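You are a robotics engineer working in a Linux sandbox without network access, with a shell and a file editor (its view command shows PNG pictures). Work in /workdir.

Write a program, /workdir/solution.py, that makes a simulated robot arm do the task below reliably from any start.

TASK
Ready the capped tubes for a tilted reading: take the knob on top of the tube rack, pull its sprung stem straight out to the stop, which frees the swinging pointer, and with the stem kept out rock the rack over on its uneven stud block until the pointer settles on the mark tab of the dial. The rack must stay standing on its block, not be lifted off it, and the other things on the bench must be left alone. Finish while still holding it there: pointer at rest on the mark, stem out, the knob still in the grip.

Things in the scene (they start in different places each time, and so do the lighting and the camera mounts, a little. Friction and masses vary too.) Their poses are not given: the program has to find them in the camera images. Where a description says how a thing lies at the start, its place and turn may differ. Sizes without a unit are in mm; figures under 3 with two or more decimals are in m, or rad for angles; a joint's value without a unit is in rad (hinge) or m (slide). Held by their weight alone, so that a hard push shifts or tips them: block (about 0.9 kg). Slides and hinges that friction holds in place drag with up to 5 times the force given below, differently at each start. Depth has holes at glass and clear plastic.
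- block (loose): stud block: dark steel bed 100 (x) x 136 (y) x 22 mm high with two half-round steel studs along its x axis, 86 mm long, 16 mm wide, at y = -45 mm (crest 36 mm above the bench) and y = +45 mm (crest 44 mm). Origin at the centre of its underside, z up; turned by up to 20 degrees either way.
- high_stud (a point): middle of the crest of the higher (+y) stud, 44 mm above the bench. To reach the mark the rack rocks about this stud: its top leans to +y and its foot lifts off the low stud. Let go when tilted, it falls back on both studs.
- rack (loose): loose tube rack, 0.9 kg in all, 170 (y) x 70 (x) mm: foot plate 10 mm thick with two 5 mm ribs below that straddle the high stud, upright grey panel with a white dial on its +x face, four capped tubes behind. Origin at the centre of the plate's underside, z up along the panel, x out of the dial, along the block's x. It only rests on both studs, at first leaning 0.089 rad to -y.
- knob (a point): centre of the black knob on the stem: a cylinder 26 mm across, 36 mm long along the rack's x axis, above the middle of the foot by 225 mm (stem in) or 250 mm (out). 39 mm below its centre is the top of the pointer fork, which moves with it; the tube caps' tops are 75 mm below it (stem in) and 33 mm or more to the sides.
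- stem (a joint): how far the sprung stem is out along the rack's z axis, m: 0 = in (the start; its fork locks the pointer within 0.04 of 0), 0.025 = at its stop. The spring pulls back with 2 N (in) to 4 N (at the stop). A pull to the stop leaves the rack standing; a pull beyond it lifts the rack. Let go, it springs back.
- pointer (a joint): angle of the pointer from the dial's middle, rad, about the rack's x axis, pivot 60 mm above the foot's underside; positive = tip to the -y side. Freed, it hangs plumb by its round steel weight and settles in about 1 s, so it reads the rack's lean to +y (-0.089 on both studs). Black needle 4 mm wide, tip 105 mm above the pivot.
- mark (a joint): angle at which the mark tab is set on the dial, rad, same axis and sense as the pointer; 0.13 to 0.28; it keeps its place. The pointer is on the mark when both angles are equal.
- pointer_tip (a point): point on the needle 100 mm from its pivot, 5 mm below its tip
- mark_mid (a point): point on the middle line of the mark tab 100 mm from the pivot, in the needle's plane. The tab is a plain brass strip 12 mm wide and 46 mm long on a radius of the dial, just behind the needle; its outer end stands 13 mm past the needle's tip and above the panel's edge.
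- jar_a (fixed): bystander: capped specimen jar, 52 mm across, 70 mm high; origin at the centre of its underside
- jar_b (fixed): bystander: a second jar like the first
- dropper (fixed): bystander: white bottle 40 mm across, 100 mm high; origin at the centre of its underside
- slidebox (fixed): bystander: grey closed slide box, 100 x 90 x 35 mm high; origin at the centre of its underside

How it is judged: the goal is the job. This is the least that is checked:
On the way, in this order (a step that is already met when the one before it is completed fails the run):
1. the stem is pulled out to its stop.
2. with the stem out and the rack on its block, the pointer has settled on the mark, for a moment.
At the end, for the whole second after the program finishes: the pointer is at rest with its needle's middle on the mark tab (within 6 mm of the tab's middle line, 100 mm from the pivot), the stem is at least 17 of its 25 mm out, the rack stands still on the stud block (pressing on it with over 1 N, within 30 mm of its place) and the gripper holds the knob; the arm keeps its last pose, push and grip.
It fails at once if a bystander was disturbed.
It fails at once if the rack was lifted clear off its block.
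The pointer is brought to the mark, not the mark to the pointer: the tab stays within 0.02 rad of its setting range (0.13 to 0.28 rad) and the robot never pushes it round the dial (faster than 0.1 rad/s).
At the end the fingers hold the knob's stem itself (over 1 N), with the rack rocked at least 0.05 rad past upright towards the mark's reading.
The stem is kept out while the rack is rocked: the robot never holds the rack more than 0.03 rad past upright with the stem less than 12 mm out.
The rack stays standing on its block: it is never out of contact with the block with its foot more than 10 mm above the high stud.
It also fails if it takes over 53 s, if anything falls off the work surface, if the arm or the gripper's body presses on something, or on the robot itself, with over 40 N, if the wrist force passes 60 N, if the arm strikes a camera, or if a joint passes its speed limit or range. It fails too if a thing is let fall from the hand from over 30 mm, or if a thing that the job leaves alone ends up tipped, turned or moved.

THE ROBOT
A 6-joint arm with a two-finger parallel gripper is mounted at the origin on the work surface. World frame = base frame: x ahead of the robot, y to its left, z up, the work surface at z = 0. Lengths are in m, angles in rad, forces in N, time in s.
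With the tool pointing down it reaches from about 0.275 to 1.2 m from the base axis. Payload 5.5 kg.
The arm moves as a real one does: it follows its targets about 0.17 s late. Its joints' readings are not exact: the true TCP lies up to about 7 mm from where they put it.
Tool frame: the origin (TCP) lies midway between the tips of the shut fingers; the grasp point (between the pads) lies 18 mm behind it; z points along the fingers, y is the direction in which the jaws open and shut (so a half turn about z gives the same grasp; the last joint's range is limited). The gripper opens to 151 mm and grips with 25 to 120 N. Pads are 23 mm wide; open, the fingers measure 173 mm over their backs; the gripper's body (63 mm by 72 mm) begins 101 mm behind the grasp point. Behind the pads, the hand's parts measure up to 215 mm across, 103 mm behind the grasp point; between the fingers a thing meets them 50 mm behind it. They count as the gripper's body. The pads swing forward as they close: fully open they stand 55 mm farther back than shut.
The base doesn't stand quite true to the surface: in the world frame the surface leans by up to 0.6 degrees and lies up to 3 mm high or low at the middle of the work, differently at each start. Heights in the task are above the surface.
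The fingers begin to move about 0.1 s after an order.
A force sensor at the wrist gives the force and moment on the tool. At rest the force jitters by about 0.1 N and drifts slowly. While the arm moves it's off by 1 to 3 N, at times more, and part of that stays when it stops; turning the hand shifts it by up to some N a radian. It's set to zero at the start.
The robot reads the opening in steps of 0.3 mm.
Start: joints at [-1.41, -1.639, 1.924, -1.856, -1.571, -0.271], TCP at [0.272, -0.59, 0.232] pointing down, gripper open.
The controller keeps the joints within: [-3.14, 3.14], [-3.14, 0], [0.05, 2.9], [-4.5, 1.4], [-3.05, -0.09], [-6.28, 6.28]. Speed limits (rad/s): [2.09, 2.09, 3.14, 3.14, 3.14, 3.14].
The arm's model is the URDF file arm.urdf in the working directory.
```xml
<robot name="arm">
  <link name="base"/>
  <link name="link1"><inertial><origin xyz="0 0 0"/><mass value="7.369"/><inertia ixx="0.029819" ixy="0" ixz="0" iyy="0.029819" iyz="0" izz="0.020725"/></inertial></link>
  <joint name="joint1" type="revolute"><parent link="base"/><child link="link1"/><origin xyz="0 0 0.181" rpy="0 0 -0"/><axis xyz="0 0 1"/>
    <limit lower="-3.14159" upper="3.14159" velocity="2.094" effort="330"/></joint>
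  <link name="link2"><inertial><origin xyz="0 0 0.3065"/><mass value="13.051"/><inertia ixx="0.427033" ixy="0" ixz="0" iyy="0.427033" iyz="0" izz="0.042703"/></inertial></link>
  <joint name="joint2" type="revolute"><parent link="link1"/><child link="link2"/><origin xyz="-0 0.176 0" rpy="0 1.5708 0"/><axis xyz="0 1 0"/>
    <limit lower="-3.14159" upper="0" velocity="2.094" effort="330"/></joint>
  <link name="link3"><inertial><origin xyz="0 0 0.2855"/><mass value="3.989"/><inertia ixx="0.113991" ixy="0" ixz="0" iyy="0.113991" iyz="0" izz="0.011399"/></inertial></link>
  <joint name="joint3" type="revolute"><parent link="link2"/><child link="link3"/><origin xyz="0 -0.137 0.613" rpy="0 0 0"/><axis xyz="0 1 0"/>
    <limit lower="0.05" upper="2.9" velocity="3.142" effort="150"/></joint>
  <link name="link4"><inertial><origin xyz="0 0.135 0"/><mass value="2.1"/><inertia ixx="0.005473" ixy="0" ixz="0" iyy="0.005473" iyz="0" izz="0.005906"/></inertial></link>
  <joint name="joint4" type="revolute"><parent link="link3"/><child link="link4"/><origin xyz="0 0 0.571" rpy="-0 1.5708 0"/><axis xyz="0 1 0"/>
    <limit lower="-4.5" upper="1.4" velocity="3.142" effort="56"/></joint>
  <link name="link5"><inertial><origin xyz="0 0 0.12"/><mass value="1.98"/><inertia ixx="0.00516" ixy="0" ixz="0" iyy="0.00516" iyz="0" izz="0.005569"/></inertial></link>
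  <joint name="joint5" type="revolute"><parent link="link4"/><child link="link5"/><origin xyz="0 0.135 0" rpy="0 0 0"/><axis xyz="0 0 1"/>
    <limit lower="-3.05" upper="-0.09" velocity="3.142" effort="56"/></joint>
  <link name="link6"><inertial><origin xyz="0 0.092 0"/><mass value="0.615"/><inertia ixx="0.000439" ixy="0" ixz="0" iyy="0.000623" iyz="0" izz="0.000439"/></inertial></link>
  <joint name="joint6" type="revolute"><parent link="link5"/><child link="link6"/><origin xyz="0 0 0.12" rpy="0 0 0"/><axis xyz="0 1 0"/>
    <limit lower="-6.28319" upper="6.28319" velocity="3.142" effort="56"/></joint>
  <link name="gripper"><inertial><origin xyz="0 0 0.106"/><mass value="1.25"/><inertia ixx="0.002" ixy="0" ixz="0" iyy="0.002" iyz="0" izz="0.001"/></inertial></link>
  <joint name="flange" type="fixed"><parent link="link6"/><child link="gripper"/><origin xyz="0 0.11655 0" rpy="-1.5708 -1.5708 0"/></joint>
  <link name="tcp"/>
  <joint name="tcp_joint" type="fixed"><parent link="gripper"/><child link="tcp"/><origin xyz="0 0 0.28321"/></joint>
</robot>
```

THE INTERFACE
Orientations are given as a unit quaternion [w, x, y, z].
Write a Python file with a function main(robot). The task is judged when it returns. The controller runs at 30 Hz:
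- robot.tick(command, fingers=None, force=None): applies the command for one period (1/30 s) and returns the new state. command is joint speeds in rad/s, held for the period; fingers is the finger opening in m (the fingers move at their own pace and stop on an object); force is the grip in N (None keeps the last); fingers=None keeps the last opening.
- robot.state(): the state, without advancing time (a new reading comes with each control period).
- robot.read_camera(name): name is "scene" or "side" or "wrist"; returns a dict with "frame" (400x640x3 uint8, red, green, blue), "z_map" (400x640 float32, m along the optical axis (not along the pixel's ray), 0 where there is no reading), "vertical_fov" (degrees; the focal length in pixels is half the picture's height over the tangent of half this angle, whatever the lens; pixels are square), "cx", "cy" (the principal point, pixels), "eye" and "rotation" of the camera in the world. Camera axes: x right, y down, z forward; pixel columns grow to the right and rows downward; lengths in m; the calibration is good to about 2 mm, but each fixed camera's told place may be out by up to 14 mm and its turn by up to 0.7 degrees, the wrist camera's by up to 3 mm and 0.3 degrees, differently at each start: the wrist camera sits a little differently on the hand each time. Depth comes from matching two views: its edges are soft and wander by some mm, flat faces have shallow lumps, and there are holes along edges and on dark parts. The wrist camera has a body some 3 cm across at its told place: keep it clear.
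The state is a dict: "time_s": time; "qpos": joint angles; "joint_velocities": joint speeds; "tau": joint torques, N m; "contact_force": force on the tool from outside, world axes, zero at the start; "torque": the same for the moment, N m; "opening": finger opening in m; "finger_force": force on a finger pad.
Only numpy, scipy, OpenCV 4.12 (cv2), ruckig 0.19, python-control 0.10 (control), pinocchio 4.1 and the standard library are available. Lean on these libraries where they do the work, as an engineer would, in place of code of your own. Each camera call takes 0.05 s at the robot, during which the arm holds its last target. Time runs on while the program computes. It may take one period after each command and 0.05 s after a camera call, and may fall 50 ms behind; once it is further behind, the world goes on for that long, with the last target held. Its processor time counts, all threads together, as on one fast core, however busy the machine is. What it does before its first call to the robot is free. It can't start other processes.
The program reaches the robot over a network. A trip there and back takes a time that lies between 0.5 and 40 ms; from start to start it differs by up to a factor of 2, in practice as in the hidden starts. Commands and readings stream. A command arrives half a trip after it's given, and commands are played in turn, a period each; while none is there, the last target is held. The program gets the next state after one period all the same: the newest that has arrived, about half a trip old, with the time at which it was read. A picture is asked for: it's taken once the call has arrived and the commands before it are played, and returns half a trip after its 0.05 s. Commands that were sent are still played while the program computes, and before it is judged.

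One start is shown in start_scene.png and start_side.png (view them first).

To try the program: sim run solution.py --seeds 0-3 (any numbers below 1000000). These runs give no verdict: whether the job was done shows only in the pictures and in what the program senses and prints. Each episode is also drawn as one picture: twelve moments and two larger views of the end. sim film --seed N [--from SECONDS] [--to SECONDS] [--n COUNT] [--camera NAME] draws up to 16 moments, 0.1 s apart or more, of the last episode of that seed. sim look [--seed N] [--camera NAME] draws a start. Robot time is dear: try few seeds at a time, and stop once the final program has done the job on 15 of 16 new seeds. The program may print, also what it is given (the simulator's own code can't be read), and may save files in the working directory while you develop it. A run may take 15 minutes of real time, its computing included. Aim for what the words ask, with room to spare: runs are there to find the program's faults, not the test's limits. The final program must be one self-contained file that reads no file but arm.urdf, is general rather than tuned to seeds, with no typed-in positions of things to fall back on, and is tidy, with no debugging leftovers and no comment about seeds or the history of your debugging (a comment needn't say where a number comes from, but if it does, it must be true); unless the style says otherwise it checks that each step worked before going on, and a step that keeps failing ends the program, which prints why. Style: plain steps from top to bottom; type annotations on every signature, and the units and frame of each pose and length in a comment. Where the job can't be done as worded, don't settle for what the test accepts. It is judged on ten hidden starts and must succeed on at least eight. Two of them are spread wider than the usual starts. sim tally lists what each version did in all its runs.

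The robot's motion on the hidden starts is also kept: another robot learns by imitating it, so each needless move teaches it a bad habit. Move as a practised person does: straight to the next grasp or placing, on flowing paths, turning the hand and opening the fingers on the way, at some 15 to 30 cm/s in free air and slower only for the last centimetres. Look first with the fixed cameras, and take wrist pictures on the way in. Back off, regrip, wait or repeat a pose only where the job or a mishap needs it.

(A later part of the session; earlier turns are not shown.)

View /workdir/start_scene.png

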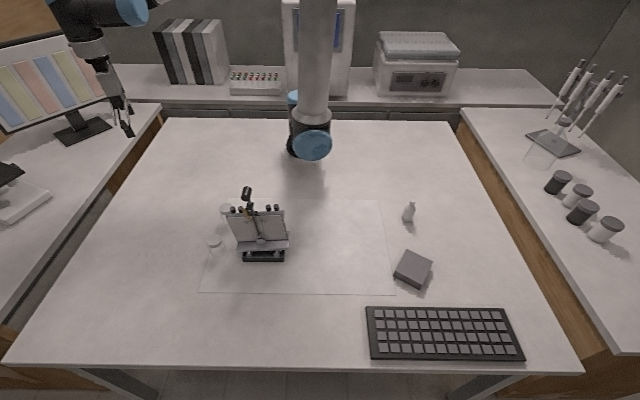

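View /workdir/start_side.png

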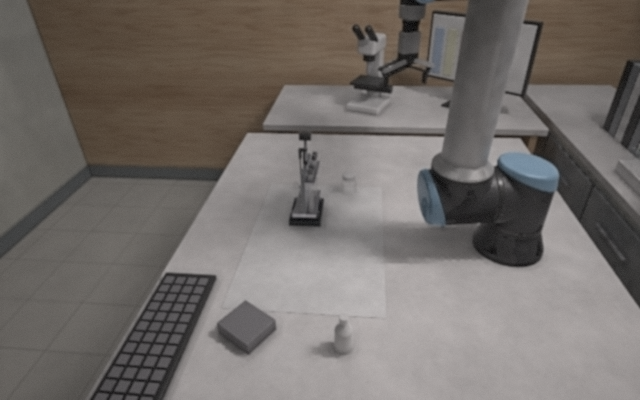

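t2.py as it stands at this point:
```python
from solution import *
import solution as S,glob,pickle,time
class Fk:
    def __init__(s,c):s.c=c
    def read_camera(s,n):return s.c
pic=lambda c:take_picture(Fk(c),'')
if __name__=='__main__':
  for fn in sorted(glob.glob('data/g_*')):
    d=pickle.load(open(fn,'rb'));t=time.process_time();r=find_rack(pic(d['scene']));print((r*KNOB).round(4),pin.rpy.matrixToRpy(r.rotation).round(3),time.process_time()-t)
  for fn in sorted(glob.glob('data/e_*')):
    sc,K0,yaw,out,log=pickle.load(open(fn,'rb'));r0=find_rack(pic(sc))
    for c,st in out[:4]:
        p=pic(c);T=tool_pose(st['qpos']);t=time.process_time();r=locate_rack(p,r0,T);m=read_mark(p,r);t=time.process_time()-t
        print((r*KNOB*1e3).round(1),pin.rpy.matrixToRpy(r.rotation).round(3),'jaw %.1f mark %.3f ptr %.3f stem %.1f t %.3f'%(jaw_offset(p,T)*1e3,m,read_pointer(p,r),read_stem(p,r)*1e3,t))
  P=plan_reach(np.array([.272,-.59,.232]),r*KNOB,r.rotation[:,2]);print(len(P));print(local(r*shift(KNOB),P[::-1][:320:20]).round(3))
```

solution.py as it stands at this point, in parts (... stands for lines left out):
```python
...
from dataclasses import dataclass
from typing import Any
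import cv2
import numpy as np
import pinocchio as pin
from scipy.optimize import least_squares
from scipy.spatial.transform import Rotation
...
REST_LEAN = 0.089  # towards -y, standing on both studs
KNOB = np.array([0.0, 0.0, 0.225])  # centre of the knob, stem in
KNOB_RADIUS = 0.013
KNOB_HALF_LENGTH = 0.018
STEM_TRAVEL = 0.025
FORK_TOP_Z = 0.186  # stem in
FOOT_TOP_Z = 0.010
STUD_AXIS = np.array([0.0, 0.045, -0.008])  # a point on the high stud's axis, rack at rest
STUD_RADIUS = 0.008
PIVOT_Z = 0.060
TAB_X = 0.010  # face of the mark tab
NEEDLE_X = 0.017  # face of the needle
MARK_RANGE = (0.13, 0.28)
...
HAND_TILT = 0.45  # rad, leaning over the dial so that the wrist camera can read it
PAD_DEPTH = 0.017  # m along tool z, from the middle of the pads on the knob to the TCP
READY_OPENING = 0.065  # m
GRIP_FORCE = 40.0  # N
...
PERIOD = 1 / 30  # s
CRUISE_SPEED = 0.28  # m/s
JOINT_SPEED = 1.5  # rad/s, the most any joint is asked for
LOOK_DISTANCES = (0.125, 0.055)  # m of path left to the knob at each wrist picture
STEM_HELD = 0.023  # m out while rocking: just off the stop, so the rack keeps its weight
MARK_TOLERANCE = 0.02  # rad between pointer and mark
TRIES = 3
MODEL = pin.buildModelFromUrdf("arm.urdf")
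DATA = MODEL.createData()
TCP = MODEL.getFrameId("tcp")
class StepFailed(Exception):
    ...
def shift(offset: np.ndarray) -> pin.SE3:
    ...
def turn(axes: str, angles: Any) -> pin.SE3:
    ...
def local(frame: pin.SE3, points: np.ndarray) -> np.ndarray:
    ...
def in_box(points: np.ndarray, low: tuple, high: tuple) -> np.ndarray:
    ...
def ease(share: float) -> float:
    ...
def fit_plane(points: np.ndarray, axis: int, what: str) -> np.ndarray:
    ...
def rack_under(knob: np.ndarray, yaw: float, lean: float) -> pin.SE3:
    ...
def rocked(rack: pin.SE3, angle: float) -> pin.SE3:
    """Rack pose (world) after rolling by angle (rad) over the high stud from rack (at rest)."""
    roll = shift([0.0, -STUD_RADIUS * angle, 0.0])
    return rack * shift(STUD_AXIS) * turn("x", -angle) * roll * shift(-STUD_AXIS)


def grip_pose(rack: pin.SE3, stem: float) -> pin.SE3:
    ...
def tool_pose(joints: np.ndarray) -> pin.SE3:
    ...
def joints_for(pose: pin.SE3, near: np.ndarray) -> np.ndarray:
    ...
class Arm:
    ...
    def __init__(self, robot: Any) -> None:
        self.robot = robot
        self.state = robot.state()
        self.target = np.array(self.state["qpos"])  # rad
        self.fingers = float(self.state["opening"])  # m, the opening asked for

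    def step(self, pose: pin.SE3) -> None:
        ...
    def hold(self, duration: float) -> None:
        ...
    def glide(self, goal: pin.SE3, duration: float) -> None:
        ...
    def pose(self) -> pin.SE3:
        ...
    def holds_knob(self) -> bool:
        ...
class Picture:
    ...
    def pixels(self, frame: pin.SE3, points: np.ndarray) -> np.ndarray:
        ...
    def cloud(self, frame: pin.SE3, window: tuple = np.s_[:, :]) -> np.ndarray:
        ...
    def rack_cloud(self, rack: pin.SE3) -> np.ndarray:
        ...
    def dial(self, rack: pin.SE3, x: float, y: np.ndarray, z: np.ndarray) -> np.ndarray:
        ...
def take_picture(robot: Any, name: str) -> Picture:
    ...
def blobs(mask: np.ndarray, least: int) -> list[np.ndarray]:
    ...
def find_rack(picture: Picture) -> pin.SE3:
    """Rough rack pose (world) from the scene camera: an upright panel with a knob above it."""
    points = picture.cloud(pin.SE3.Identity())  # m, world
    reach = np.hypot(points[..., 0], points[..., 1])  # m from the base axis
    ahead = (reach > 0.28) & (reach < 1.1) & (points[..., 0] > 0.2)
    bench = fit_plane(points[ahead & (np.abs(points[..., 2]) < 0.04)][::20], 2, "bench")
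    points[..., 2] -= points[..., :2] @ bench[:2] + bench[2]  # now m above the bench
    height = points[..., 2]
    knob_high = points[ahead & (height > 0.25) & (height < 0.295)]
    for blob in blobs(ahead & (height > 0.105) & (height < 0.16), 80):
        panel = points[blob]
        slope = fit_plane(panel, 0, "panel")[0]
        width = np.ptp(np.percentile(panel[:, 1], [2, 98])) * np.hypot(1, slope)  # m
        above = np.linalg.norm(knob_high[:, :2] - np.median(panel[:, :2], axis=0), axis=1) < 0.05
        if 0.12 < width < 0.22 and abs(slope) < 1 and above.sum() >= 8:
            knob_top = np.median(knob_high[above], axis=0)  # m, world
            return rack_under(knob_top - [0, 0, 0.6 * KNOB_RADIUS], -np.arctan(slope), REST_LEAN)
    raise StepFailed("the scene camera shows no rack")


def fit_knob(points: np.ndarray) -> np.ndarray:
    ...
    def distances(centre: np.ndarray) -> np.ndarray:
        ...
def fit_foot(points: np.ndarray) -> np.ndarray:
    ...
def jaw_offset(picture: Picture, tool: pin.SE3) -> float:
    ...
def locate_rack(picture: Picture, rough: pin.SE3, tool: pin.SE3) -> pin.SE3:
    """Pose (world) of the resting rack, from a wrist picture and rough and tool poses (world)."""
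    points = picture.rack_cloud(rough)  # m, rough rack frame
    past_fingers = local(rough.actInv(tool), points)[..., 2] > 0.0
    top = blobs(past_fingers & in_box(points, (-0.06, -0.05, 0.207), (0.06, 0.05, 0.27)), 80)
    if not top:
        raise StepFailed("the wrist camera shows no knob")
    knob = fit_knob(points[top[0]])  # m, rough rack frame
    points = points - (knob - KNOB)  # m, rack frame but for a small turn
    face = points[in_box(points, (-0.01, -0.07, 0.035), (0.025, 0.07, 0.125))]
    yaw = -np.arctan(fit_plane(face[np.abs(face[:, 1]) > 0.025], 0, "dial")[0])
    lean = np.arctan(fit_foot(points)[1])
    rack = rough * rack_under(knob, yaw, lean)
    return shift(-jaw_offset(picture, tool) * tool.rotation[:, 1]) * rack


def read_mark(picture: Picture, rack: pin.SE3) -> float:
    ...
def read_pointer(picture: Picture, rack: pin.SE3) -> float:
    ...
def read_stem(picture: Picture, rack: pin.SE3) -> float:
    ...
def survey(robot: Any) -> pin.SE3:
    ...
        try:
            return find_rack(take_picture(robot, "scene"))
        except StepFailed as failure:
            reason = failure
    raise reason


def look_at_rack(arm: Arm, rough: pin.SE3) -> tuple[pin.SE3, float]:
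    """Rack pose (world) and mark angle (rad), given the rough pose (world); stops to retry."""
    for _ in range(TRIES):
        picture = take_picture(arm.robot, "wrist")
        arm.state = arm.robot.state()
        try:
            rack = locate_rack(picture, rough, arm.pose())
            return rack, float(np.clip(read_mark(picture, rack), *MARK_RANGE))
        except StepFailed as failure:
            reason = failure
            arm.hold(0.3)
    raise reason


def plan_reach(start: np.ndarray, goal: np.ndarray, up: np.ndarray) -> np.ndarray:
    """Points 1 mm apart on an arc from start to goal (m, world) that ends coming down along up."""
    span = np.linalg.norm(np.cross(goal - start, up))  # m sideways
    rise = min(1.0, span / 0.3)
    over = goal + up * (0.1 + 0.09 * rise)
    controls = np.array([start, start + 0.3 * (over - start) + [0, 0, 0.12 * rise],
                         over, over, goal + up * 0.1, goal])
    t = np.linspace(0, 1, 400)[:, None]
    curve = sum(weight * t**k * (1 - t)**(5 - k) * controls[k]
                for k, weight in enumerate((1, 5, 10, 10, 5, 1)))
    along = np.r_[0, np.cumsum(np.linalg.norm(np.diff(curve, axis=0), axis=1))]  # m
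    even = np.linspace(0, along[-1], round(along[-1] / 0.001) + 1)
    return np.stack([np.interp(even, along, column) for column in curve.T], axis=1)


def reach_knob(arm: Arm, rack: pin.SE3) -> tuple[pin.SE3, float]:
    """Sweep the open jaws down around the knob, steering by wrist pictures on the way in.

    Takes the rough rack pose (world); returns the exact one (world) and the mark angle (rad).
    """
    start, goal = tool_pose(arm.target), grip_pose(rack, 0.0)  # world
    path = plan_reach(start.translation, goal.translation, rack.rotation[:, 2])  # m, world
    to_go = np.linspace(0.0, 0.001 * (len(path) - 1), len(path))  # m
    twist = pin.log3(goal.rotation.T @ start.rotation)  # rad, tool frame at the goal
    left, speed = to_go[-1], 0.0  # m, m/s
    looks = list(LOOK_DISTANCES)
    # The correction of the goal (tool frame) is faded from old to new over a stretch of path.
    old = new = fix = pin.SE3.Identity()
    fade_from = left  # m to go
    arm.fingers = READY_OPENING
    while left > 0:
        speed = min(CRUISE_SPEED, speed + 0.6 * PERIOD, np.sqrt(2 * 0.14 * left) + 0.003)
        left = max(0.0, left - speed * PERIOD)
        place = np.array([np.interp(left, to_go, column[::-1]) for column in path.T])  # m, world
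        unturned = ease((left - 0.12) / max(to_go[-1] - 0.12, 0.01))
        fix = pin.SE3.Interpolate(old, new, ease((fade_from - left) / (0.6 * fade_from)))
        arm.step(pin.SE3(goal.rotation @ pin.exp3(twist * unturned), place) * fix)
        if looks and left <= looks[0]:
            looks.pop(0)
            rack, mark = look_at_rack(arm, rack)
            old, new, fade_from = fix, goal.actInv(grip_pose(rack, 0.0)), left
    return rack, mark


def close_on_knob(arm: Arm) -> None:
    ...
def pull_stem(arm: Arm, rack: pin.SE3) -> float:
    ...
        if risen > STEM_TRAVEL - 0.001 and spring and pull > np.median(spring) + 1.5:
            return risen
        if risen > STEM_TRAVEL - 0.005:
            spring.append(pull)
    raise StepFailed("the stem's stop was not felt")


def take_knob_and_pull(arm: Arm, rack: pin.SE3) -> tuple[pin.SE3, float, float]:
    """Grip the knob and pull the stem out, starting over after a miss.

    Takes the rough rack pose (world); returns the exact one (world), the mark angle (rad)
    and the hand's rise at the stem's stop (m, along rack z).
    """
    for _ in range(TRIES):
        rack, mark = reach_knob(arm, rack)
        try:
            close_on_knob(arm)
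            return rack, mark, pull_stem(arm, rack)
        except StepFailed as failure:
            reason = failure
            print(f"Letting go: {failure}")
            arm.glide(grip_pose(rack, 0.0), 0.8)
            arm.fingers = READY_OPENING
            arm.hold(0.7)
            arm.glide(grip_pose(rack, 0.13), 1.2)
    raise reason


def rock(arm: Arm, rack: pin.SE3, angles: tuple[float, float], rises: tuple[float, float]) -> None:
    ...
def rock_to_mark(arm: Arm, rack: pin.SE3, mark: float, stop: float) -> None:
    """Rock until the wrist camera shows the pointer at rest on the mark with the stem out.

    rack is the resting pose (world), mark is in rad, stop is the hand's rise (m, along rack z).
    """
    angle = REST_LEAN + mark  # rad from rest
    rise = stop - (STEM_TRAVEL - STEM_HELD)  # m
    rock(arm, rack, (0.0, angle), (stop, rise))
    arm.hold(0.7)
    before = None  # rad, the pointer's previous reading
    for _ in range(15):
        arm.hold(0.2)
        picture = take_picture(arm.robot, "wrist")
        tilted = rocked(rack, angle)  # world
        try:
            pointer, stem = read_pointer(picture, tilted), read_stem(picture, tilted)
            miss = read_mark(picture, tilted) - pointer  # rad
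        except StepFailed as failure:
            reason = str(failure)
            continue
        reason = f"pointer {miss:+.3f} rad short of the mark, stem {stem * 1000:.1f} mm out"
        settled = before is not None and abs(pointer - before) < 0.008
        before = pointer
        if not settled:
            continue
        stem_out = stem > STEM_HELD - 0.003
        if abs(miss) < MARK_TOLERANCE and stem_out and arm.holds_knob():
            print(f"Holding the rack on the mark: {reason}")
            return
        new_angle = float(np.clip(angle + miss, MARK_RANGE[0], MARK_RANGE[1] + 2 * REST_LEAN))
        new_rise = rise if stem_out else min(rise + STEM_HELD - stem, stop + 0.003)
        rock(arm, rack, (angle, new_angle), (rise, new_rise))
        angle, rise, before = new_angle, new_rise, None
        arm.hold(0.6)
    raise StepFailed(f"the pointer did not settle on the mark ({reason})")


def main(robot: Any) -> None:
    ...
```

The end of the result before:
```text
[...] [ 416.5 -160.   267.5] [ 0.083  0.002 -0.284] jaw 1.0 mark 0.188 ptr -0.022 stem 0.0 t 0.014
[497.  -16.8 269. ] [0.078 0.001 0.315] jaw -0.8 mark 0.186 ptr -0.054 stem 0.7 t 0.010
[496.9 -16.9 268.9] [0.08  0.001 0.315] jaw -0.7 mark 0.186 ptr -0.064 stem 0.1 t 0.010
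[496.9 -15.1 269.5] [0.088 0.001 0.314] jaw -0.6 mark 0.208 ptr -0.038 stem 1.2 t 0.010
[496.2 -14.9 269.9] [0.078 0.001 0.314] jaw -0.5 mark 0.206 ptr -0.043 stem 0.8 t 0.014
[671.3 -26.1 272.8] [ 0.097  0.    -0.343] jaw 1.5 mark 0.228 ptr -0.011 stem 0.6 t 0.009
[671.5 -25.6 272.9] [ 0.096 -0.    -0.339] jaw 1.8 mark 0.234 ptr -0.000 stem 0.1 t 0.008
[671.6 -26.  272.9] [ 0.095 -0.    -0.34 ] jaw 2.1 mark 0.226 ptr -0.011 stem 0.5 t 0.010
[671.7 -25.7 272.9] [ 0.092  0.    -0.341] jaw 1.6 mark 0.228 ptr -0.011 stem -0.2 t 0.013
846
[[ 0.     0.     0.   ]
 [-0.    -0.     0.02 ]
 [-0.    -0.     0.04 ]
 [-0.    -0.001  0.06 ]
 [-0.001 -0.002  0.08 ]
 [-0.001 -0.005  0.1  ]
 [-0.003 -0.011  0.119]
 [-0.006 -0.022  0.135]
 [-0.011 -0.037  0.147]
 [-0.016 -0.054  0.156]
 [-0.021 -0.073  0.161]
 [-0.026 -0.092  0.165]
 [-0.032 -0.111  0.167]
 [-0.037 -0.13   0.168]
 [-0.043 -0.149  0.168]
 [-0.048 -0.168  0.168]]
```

```bash
cd /workdir; python3 - <<'E'
s=open('solution.py').read()
def rep(a,b):
    global s
    assert s.count(a)==1,(a,s.count(a)); s=s.replace(a,b)
rep('''    rack = rough * rack_under(knob, yaw, lean)
    return shift(-jaw_offset(picture, tool) * tool.rotation[:, 1]) * rack
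''','''    return rough * rack_under(knob, yaw, lean)
''')
rep('''the opening asked for
''','''the opening asked for
        self.camera_error = 0.0  # m along tool y, by which the wrist camera's told place is out
''')
a=s.index('def look_at_rack');b=s.index('def plan_reach')
s=s[:a]+'''def wrist_picture(arm: Arm, calibrate: bool = False) -> Picture:
    """Wrist picture with the camera's told place corrected; calibrate on the open jaws if asked."""
    picture = take_picture(arm.robot, "wrist")
    arm.state = arm.robot.state()
    if calibrate:
        arm.camera_error = jaw_offset(picture, arm.pose())
    picture.camera = shift(-arm.camera_error * arm.pose().rotation[:, 1]) * picture.camera
    return picture


def look_at_rack(arm: Arm, rough: pin.SE3) -> pin.SE3:
    """Exact rack pose (world) from the wrist camera, given a rough one; stops only to retry."""
    for _ in range(TRIES):
        try:
            return locate_rack(wrist_picture(arm, calibrate=True), rough, arm.pose())
        except StepFailed as failure:
            reason = failure
            arm.hold(0.3)
    raise reason


'''+s[b:]
rep("def reach_knob(arm: Arm, rack: pin.SE3) -> tuple[pin.SE3, float]:","def reach_knob(arm: Arm, rack: pin.SE3) -> pin.SE3:")
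rep("returns the exact one (world) and the mark angle (rad).\n","returns the exact one (world).\n")
rep("rack, mark = look_at_rack","rack = look_at_rack")
rep("    return rack, mark\n","    return rack\n")
rep("rack, mark = reach_knob","rack = reach_knob")
rep("            return rack, mark, pull_stem(arm, rack)\n","            stop = pull_stem(arm, rack)\n            return rack, check_stem_and_read_mark(arm, rack), stop\n")
rep('''def take_knob_and_pull''','''def check_stem_and_read_mark(arm: Arm, rack: pin.SE3) -> float:
    """See that the stem of rack (a pose in the world) is out; returns the mark angle (rad)."""
    for _ in range(TRIES):
        try:
            picture = wrist_picture(arm)
            stem = read_stem(picture, rack)  # m
            if stem < STEM_TRAVEL - 0.003:
                raise StepFailed(f"the stem is only {stem * 1000:.0f} mm out")
            return float(np.clip(read_mark(picture, rack), *MARK_RANGE))
        except StepFailed as failure:
            reason = failure
    raise reason


def take_knob_and_pull''')
rep('''        picture = take_picture(arm.robot, "wrist")
        tilted''','''        picture = wrist_picture(arm)
        tilted''')
open('solution.py','w').write(s)
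E
cat > wrap.txt <<'E'

import pickle,time as _t
_main=main
class _Log:
    def __init__(s,r): s.r=r;s.log=[];s.pics=[];s.ev=[]
    def state(s): return s.r.state()
    def tick(s,c,fingers=None,force=None):
        st=s.r.tick(c,fingers=fingers,force=force);s.log.append((np.array(c),st));return st
    def read_camera(s,n):
        c=s.r.read_camera(n);s.pics.append((n,c,s.r.state()));return c
def main(robot):
    L=_Log(robot)
    def spy(n):
        f=globals()[n]
        def g(*a,**k):
            try:r=f(*a,**k)
            except StepFailed as e: print(n,'FAILED',e);raise
            v=r.homogeneous if isinstance(r,pin.SE3) else r
            L.ev.append((n,robot.state()['time_s'],v,len(L.pics)-1,[x.homogeneous for x in a if isinstance(x,pin.SE3)]));return r
        globals()[n]=g
    for n in 'find_rack locate_rack jaw_offset reach_knob close_on_knob pull_stem read_stem read_mark read_pointer rock'.split():spy(n)
    _main(L)
    for _ in range(30):L.tick(np.zeros(6))
    L.read_camera('wrist');L.read_camera('scene')
    o=[]
    for n,t,v,*_ in L.ev:
        if v is None:v=''
        elif np.ndim(v): v=str((pin.SE3(v)*KNOB*1e3).round(1))+str(pin.rpy.matrixToRpy(v[:3,:3]).round(3))
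        else: v='%.4f'%v
        if n!='reach_knob':o.append('%s@%.1f %s'%(n.split('_')[-1],t,v))
    print('; '.join(o))
    fn='data/r_%.0f_%03d.pkl'%(_t.time(),int(L.pics[0][1]['eye'][0]*1e5)%1000);print(fn)
    pickle.dump((L.log,L.pics,L.ev),open(fn,'wb'))
E
cat > plot.py <<'E'
import sys,pickle,glob
from t2 import *
def chart(ts,series,lo,hi,title,w=640,h=230):
    im=np.full((h,w,3),255,'u1');X=lambda t:((t-ts[0])/(ts[-1]-ts[0])*w).astype(int)
    for g in np.linspace(lo,hi,9):y=int((hi-g)/(hi-lo)*h);cv2.line(im,(0,y),(w,y),(220,)*3);cv2.putText(im,'%.3g'%g,(0,y),0,.35,(0,0,0))
    for t in np.arange(np.ceil(ts[0]),ts[-1]):x=int(X(t));cv2.line(im,(x,0),(x,h),(220,)*3);cv2.putText(im,'%d'%t,(x,h-3),0,.35,(0,0,0))
    for s,c in zip(series,[(0,0,255),(0,160,0),(255,0,0),(0,0,0)]):cv2.polylines(im,[np.c_[X(ts),(hi-s)/(hi-lo)*h].astype('i4')],False,c)
    cv2.putText(im,title,(200,12),0,.45,(0,0,0));return im
cols=[]
for fn in sys.argv[1:]:
    log,pics,ev=pickle.load(open(fn,'rb'));E={e[0]:e for e in ev};rack=pin.SE3(E['reach_knob'][2]);t0=E['reach_knob'][1]
    ts=np.array([s['time_s'] for _,s in log]);P=np.array([tool_pose(s['qpos']).translation for _,s in log]);m=ts>t0-.3
    F=np.array([s['contact_force'] for _,s in log]);M=np.array([s['torque'] for _,s in log]);F=F-F[ts<t0+.3][-1];M=M-M[ts<t0+.3][-1]
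    Rs=np.array([tool_pose(s['qpos']).rotation@turn("YX",[HAND_TILT,np.pi]).rotation.T for _,s in log])
    F=np.einsum('ni,nij->nj',F,Rs);M=np.einsum('ni,nij->nj',M,Rs)
    D=local(rack,P-grip_pose(rack,0).translation+rack.translation)*1e3
    v=np.r_[0,np.linalg.norm(np.diff(P,axis=0),axis=1)/np.maximum(np.diff(ts),1e-3)]
    cols.append(np.vstack([chart(ts,[v],0,.4,'speed'),chart(ts[m],F[m].T,-10,6,'F'),chart(ts[m],M[m].T,-1,1,'M'),chart(ts[m],[D[m,2],np.array([s['opening'] for _,s in log])[m]*1e3,np.array([s['finger_force'] for _,s in log])[m]],0,48,'z open ff'),cv2.resize(pics[-2][1]['frame'][60:260,160:480,::-1],(640,400),interpolation=cv2.INTER_CUBIC)]))
    k=(ts>E['pull_stem'][1]-.7)&(ts<E['pull_stem'][1]+.7) if 'pull_stem' in E else m
    print(' '.join('%.1f:%.1f'%(a,-b) for a,b in zip(D[k,2],F[k,2])))
cv2.imwrite('a.png',np.hstack(cols))
E
cat solution.py wrap.txt > dev.py; sim run dev.py --seeds 0-2; python3 plot.py data/r_*
```

View /workdir/a.png

```text
seed 0: ran (15.96 s)
  peaks (forces smoothed over 0.04 s; joint_speed as a share of its limit): {'wrist_N': 7.95, 'joint_speed': 0.23}
  printed:
    Holding the rack on the mark: pointer -0.010 rad short of the mark, stem 21.8 mm out
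    rack@0.1 [675.5 -24.2 265.1][ 0.089  0.    -0.34 ]; offset@3.0 0.0050; rack@3.0 [672.4 -23.2 272.9][ 0.095 -0.    -0.336]; offset@3.5 0.0018; rack@3.5 [671.5 -25.9 272.9][ 0.092 -0.    -0.337]; knob@4.7 ; stem@6.9 0.0257; stem@6.9 0.0245; mark@6.9 0.2060; rock@8.7 ; pointer@9.6 0.1599; stem@9.6 0.0221; mark@9.6 0.1920; pointer@9.9 0.1547; stem@9.9 0.0218; mark@9.9 0.1940; rock@10.7 ; pointer@11.5 0.2067; stem@11.5 0.0218; mark@11.5 0.1820; pointer@11.8 0.2015; stem@11.8 0.0219; mark@11.8 0.1800; rock@12.4 ; pointer@13.3 0.1912; stem@13.3 0.0221; mark@13.3 0.1840; pointer@13.6 0.1964; stem@13.6 0.0218; mark@13.6 0.1860
    data/r_1799222514_693.pkl
seed 1: ran (16.3 s)
  peaks (forces smoothed over 0.04 s; joint_speed as a share of its limit): {'wrist_N': 8.3, 'joint_speed': 0.3}
  printed:
    Holding the rack on the mark: pointer -0.018 rad short of the mark, stem 23.0 mm out
    rack@0.1 [510.9 -13.7 263.1][0.089 0.    0.326]; offset@2.8 0.0050; rack@2.8 [494.8 -10.3 269.4][0.074 0.001 0.313]; offset@3.3 0.0007; rack@3.3 [496.2 -13.8 269.4][0.083 0.001 0.314]; knob@4.5 ; stem@6.6 0.0259; stem@6.7 0.0252; mark@6.7 0.1940; rock@8.4 ; pointer@9.4 0.1336; stem@9.4 0.0231; mark@9.4 0.1920; pointer@9.6 0.1283; stem@9.6 0.0228; mark@9.6 0.1920; rock@10.5 ; pointer@11.3 0.1912; stem@11.3 0.0230; mark@11.3 0.1620; pointer@11.6 0.1912; stem@11.6 0.0229; mark@11.6 0.1640; rock@12.3 ; pointer@13.1 0.1860; stem@13.1 0.0230; mark@13.1 0.1700; pointer@13.4 0.2015; stem@13.4 0.0230; mark@13.4 0.1680; pointer@13.6 0.1860; stem@13.6 0.0227; mark@13.6 0.1680; pointer@13.9 0.1860; stem@13.9 0.0230; mark@13.9 0.1680
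    data/r_1799222515_987.pkl
seed 2: ran (13.08 s)
  peaks (forces smoothed over 0.04 s; joint_speed as a share of its limit): {'wrist_N': 9.0, 'joint_speed': 0.25}
  printed:
    Holding the rack on the mark: pointer +0.002 rad short of the mark, stem 20.5 mm out
    rack@0.1 [ 422.  -144.1  262.3][ 0.089  0.    -0.258]; offset@2.3 0.0050; rack@2.3 [ 416.8 -157.7  267.6][ 0.086  0.003 -0.288]; offset@2.8 0.0008; rack@2.8 [ 416.2 -161.2  267.6][ 0.079  0.002 -0.285]; knob@4.0 ; stem@6.0 0.0255; stem@6.1 0.0238; mark@6.1 0.1680; rock@7.7 ; pointer@8.7 0.1336; stem@8.7 0.0204; mark@8.7 0.1540; pointer@8.9 0.1336; stem@8.9 0.0208; mark@8.9 0.1540; rock@9.6 ; pointer@10.4 0.1442; stem@10.4 0.0205; mark@10.4 0.1480; pointer@10.7 0.1442; stem@10.7 0.0205; mark@10.7 0.1460
    data/r_1799222512_202.pkl
seed 0 drawn, picture: /workdir/pics/film_12_0.png
seed 1 drawn, picture: /workdir/pics/film_12_1.png
seed 2 drawn, picture: /workdir/pics/film_12_2.png
3 run
23.6:4.7 23.7:4.8 23.8:4.7 23.9:4.8 24.0:4.8 24.1:4.7 24.2:4.6 24.3:4.8 24.4:4.7 24.5:4.7 24.6:4.7 24.7:4.6 24.8:4.7 24.9:5.0 25.0:4.6 25.1:4.7 25.2:4.5 25.3:4.5 25.4:4.8 25.5:5.7 25.5:7.5 25.6:9.4 25.6:8.8 25.6:6.6 25.5:4.7 25.4:4.5 25.3:4.5 25.2:4.6 25.1:4.5 25.0:4.5 24.9:4.6 24.8:4.2 24.8:4.2 24.7:4.2 24.8:4.3 24.8:4.9 24.9:4.9 25.1:4.5 25.2:4.7 25.4:4.7
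23.8:5.0 23.9:5.0 24.0:4.8 24.1:4.8 24.2:4.7 24.3:4.9 24.4:4.7 24.5:5.1 24.6:4.9 24.7:5.0 24.8:5.0 24.9:5.0 25.0:5.0 25.1:4.8 25.2:4.7 25.3:4.7 25.4:4.7 25.5:4.7 25.6:5.0 25.7:6.2 25.7:7.6 25.8:8.3 25.8:7.6 25.8:5.5 25.7:4.4 25.6:4.4 25.5:4.5 25.4:4.1 25.3:4.5 25.1:4.3 25.0:4.7 24.9:4.7 24.9:4.4 24.9:4.3 24.9:4.4 24.9:4.1 25.1:4.5 25.2:4.4 25.4:4.5 25.5:4.3
24.0:4.6 24.1:4.7 24.2:4.9 24.3:4.7 24.4:4.8 24.5:4.7 24.6:4.7 24.7:4.8 24.8:4.7 24.9:4.8 25.0:4.8 25.1:4.8 25.2:4.9 25.3:4.7 25.4:4.6 25.5:4.7 25.6:5.0 25.7:4.8 25.8:4.8 25.9:5.7 25.9:6.9 26.0:8.5 26.0:8.2 25.9:6.5 25.9:4.9 25.8:4.5 25.7:4.4 25.6:4.4 25.5:4.4 25.4:4.2 25.3:4.3 25.2:4.4 25.1:3.8 25.1:4.0 25.1:4.2 25.2:4.4 25.3:4.5 25.4:4.7 25.6:4.5 25.8:3.9
```

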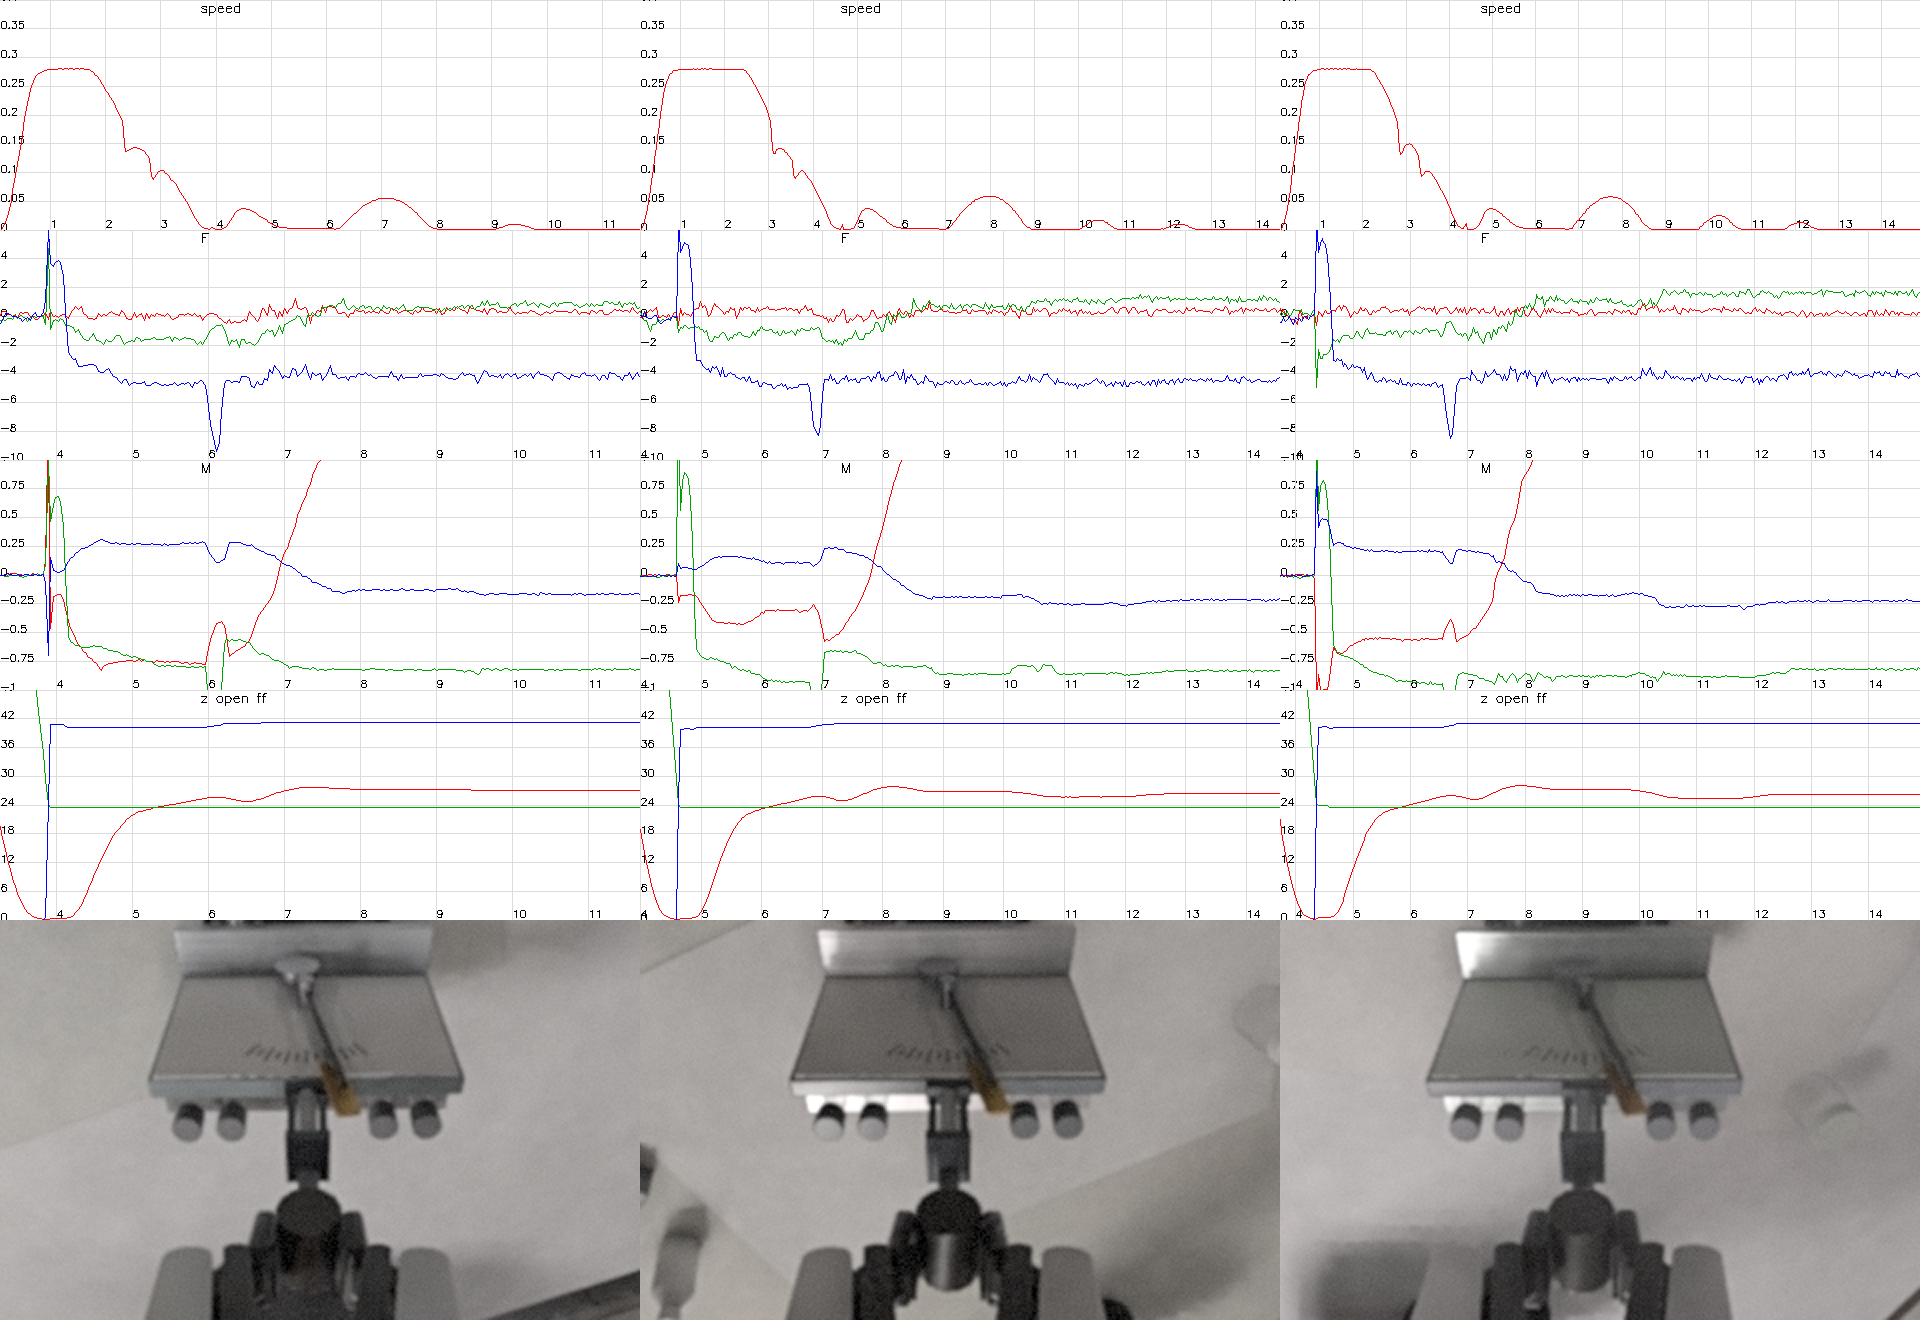

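```bash
cd /workdir; cat > rect.py <<'E'
import sys,pickle
from t2 import *
rows=[]
for fn in sys.argv[1:]:
    log,pics,ev=pickle.load(open(fn,'rb'));off=[e[2] for e in ev if e[0]=='jaw_offset'][-1];r=[]
    items=[(e[3],pin.SE3(e[2])) for e in ev if e[0]=='locate_rack'][-1:]+[(e[3],pin.SE3(e[4][0])) for e in ev if e[0]=='read_stem']
    items=items[:2]+items[3::2][:3]
    for i,rack in items:
        p=pic(pics[i][1]);T=tool_pose(pics[i][2]['qpos']);p.camera=shift(-off*T.rotation[:,1])*p.camera
        y=np.arange(-.095,.095,.0005);z=np.arange(.2,-.0,-.0005)[:,None]
        im=np.clip(p.dial(rack,TAB_X,y,z)[...,::-1]*1.4,0,255).astype('u1').copy()
        for yy in(-.085,0,.085):x=int((yy+.095)/.0005);im[::4,x]=(0,0,255)
        im[280,::4]=(0,0,255);r.append(im)
        print(fn[-7:],i,'foot',fit_foot(p.rack_cloud(rack)).round(4),'handlean %.3f'%-pin.rpy.matrixToRpy(rack.rotation)[0],'M',pics[i][2]['torque'].round(2),pics[i][2]['contact_force'].round(1))
    while len(r)<5:r.append(r[0]*0)
    rows.append(np.hstack(r))
cv2.imwrite('a.png',np.vstack(rows))
E
python3 rect.py data/r_*
```

View /workdir/a.png

View /workdir/pics/film_12_1.png

```text
202.pkl 2 foot [ 0.0057 -0.0007  0.0111] handlean -0.079 M [-0.69 -1.35  0.  ] [ 0.1  0.6 -1.7]
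202.pkl 3 foot [-0.0052  0.0042  0.0113] handlean -0.079 M [-1.44 -2.68 -0.03] [ 0.2  0.  -8.9]
202.pkl 5 foot [0.0217 0.0195 0.0118] handlean 0.178 M [ 0.4  -2.48 -0.  ] [ 0.2 -0.  -4.3]
202.pkl 7 foot [0.0082 0.0192 0.0122] handlean 0.199 M [ 0.56 -2.54 -0.03] [ 0.  -0.1 -4.5]
693.pkl 2 foot [-0.0074 -0.0002  0.0107] handlean -0.092 M [-0.69 -1.29 -0.02] [-0.3  0.5 -0.5]
693.pkl 3 foot [-0.0104  0.      0.0111] handlean -0.092 M [-1.43 -2.56 -0.05] [-0.4  0.3 -8.2]
693.pkl 5 foot [0.0023 0.0147 0.011 ] handlean 0.203 M [ 0.47 -2.59  0.  ] [-0.2 -0.3 -4.7]
693.pkl 7 foot [0.012  0.013  0.0109] handlean 0.242 M [ 0.74 -2.69 -0.03] [-0.2 -0.2 -4.5]
693.pkl 9 foot [0.0014 0.0146 0.0112] handlean 0.221 M [ 0.6  -2.62 -0.02] [-0.1  0.  -4.3]
987.pkl 2 foot [-0.0254 -0.0007  0.0102] handlean -0.083 M [ 0.29 -1.44 -0.03] [ 0.4  1.2 -1. ]
987.pkl 3 foot [ 0.045  -0.005   0.0096] handlean -0.083 M [ 0.28 -2.97  0.02] [ 0.6  0.5 -8.5]
987.pkl 5 foot [0.028  0.0091 0.0099] handlean 0.200 M [ 1.9  -1.84  0.01] [ 0.5  0.8 -4.8]
987.pkl 7 foot [0.0074 0.0073 0.0103] handlean 0.264 M [ 2.34 -1.73 -0.03] [ 0.8  0.8 -4.9]
987.pkl 9 foot [0.0208 0.0116 0.0099] handlean 0.237 M [ 2.15 -1.71 -0.02] [ 0.2  1.1 -4.7]
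```

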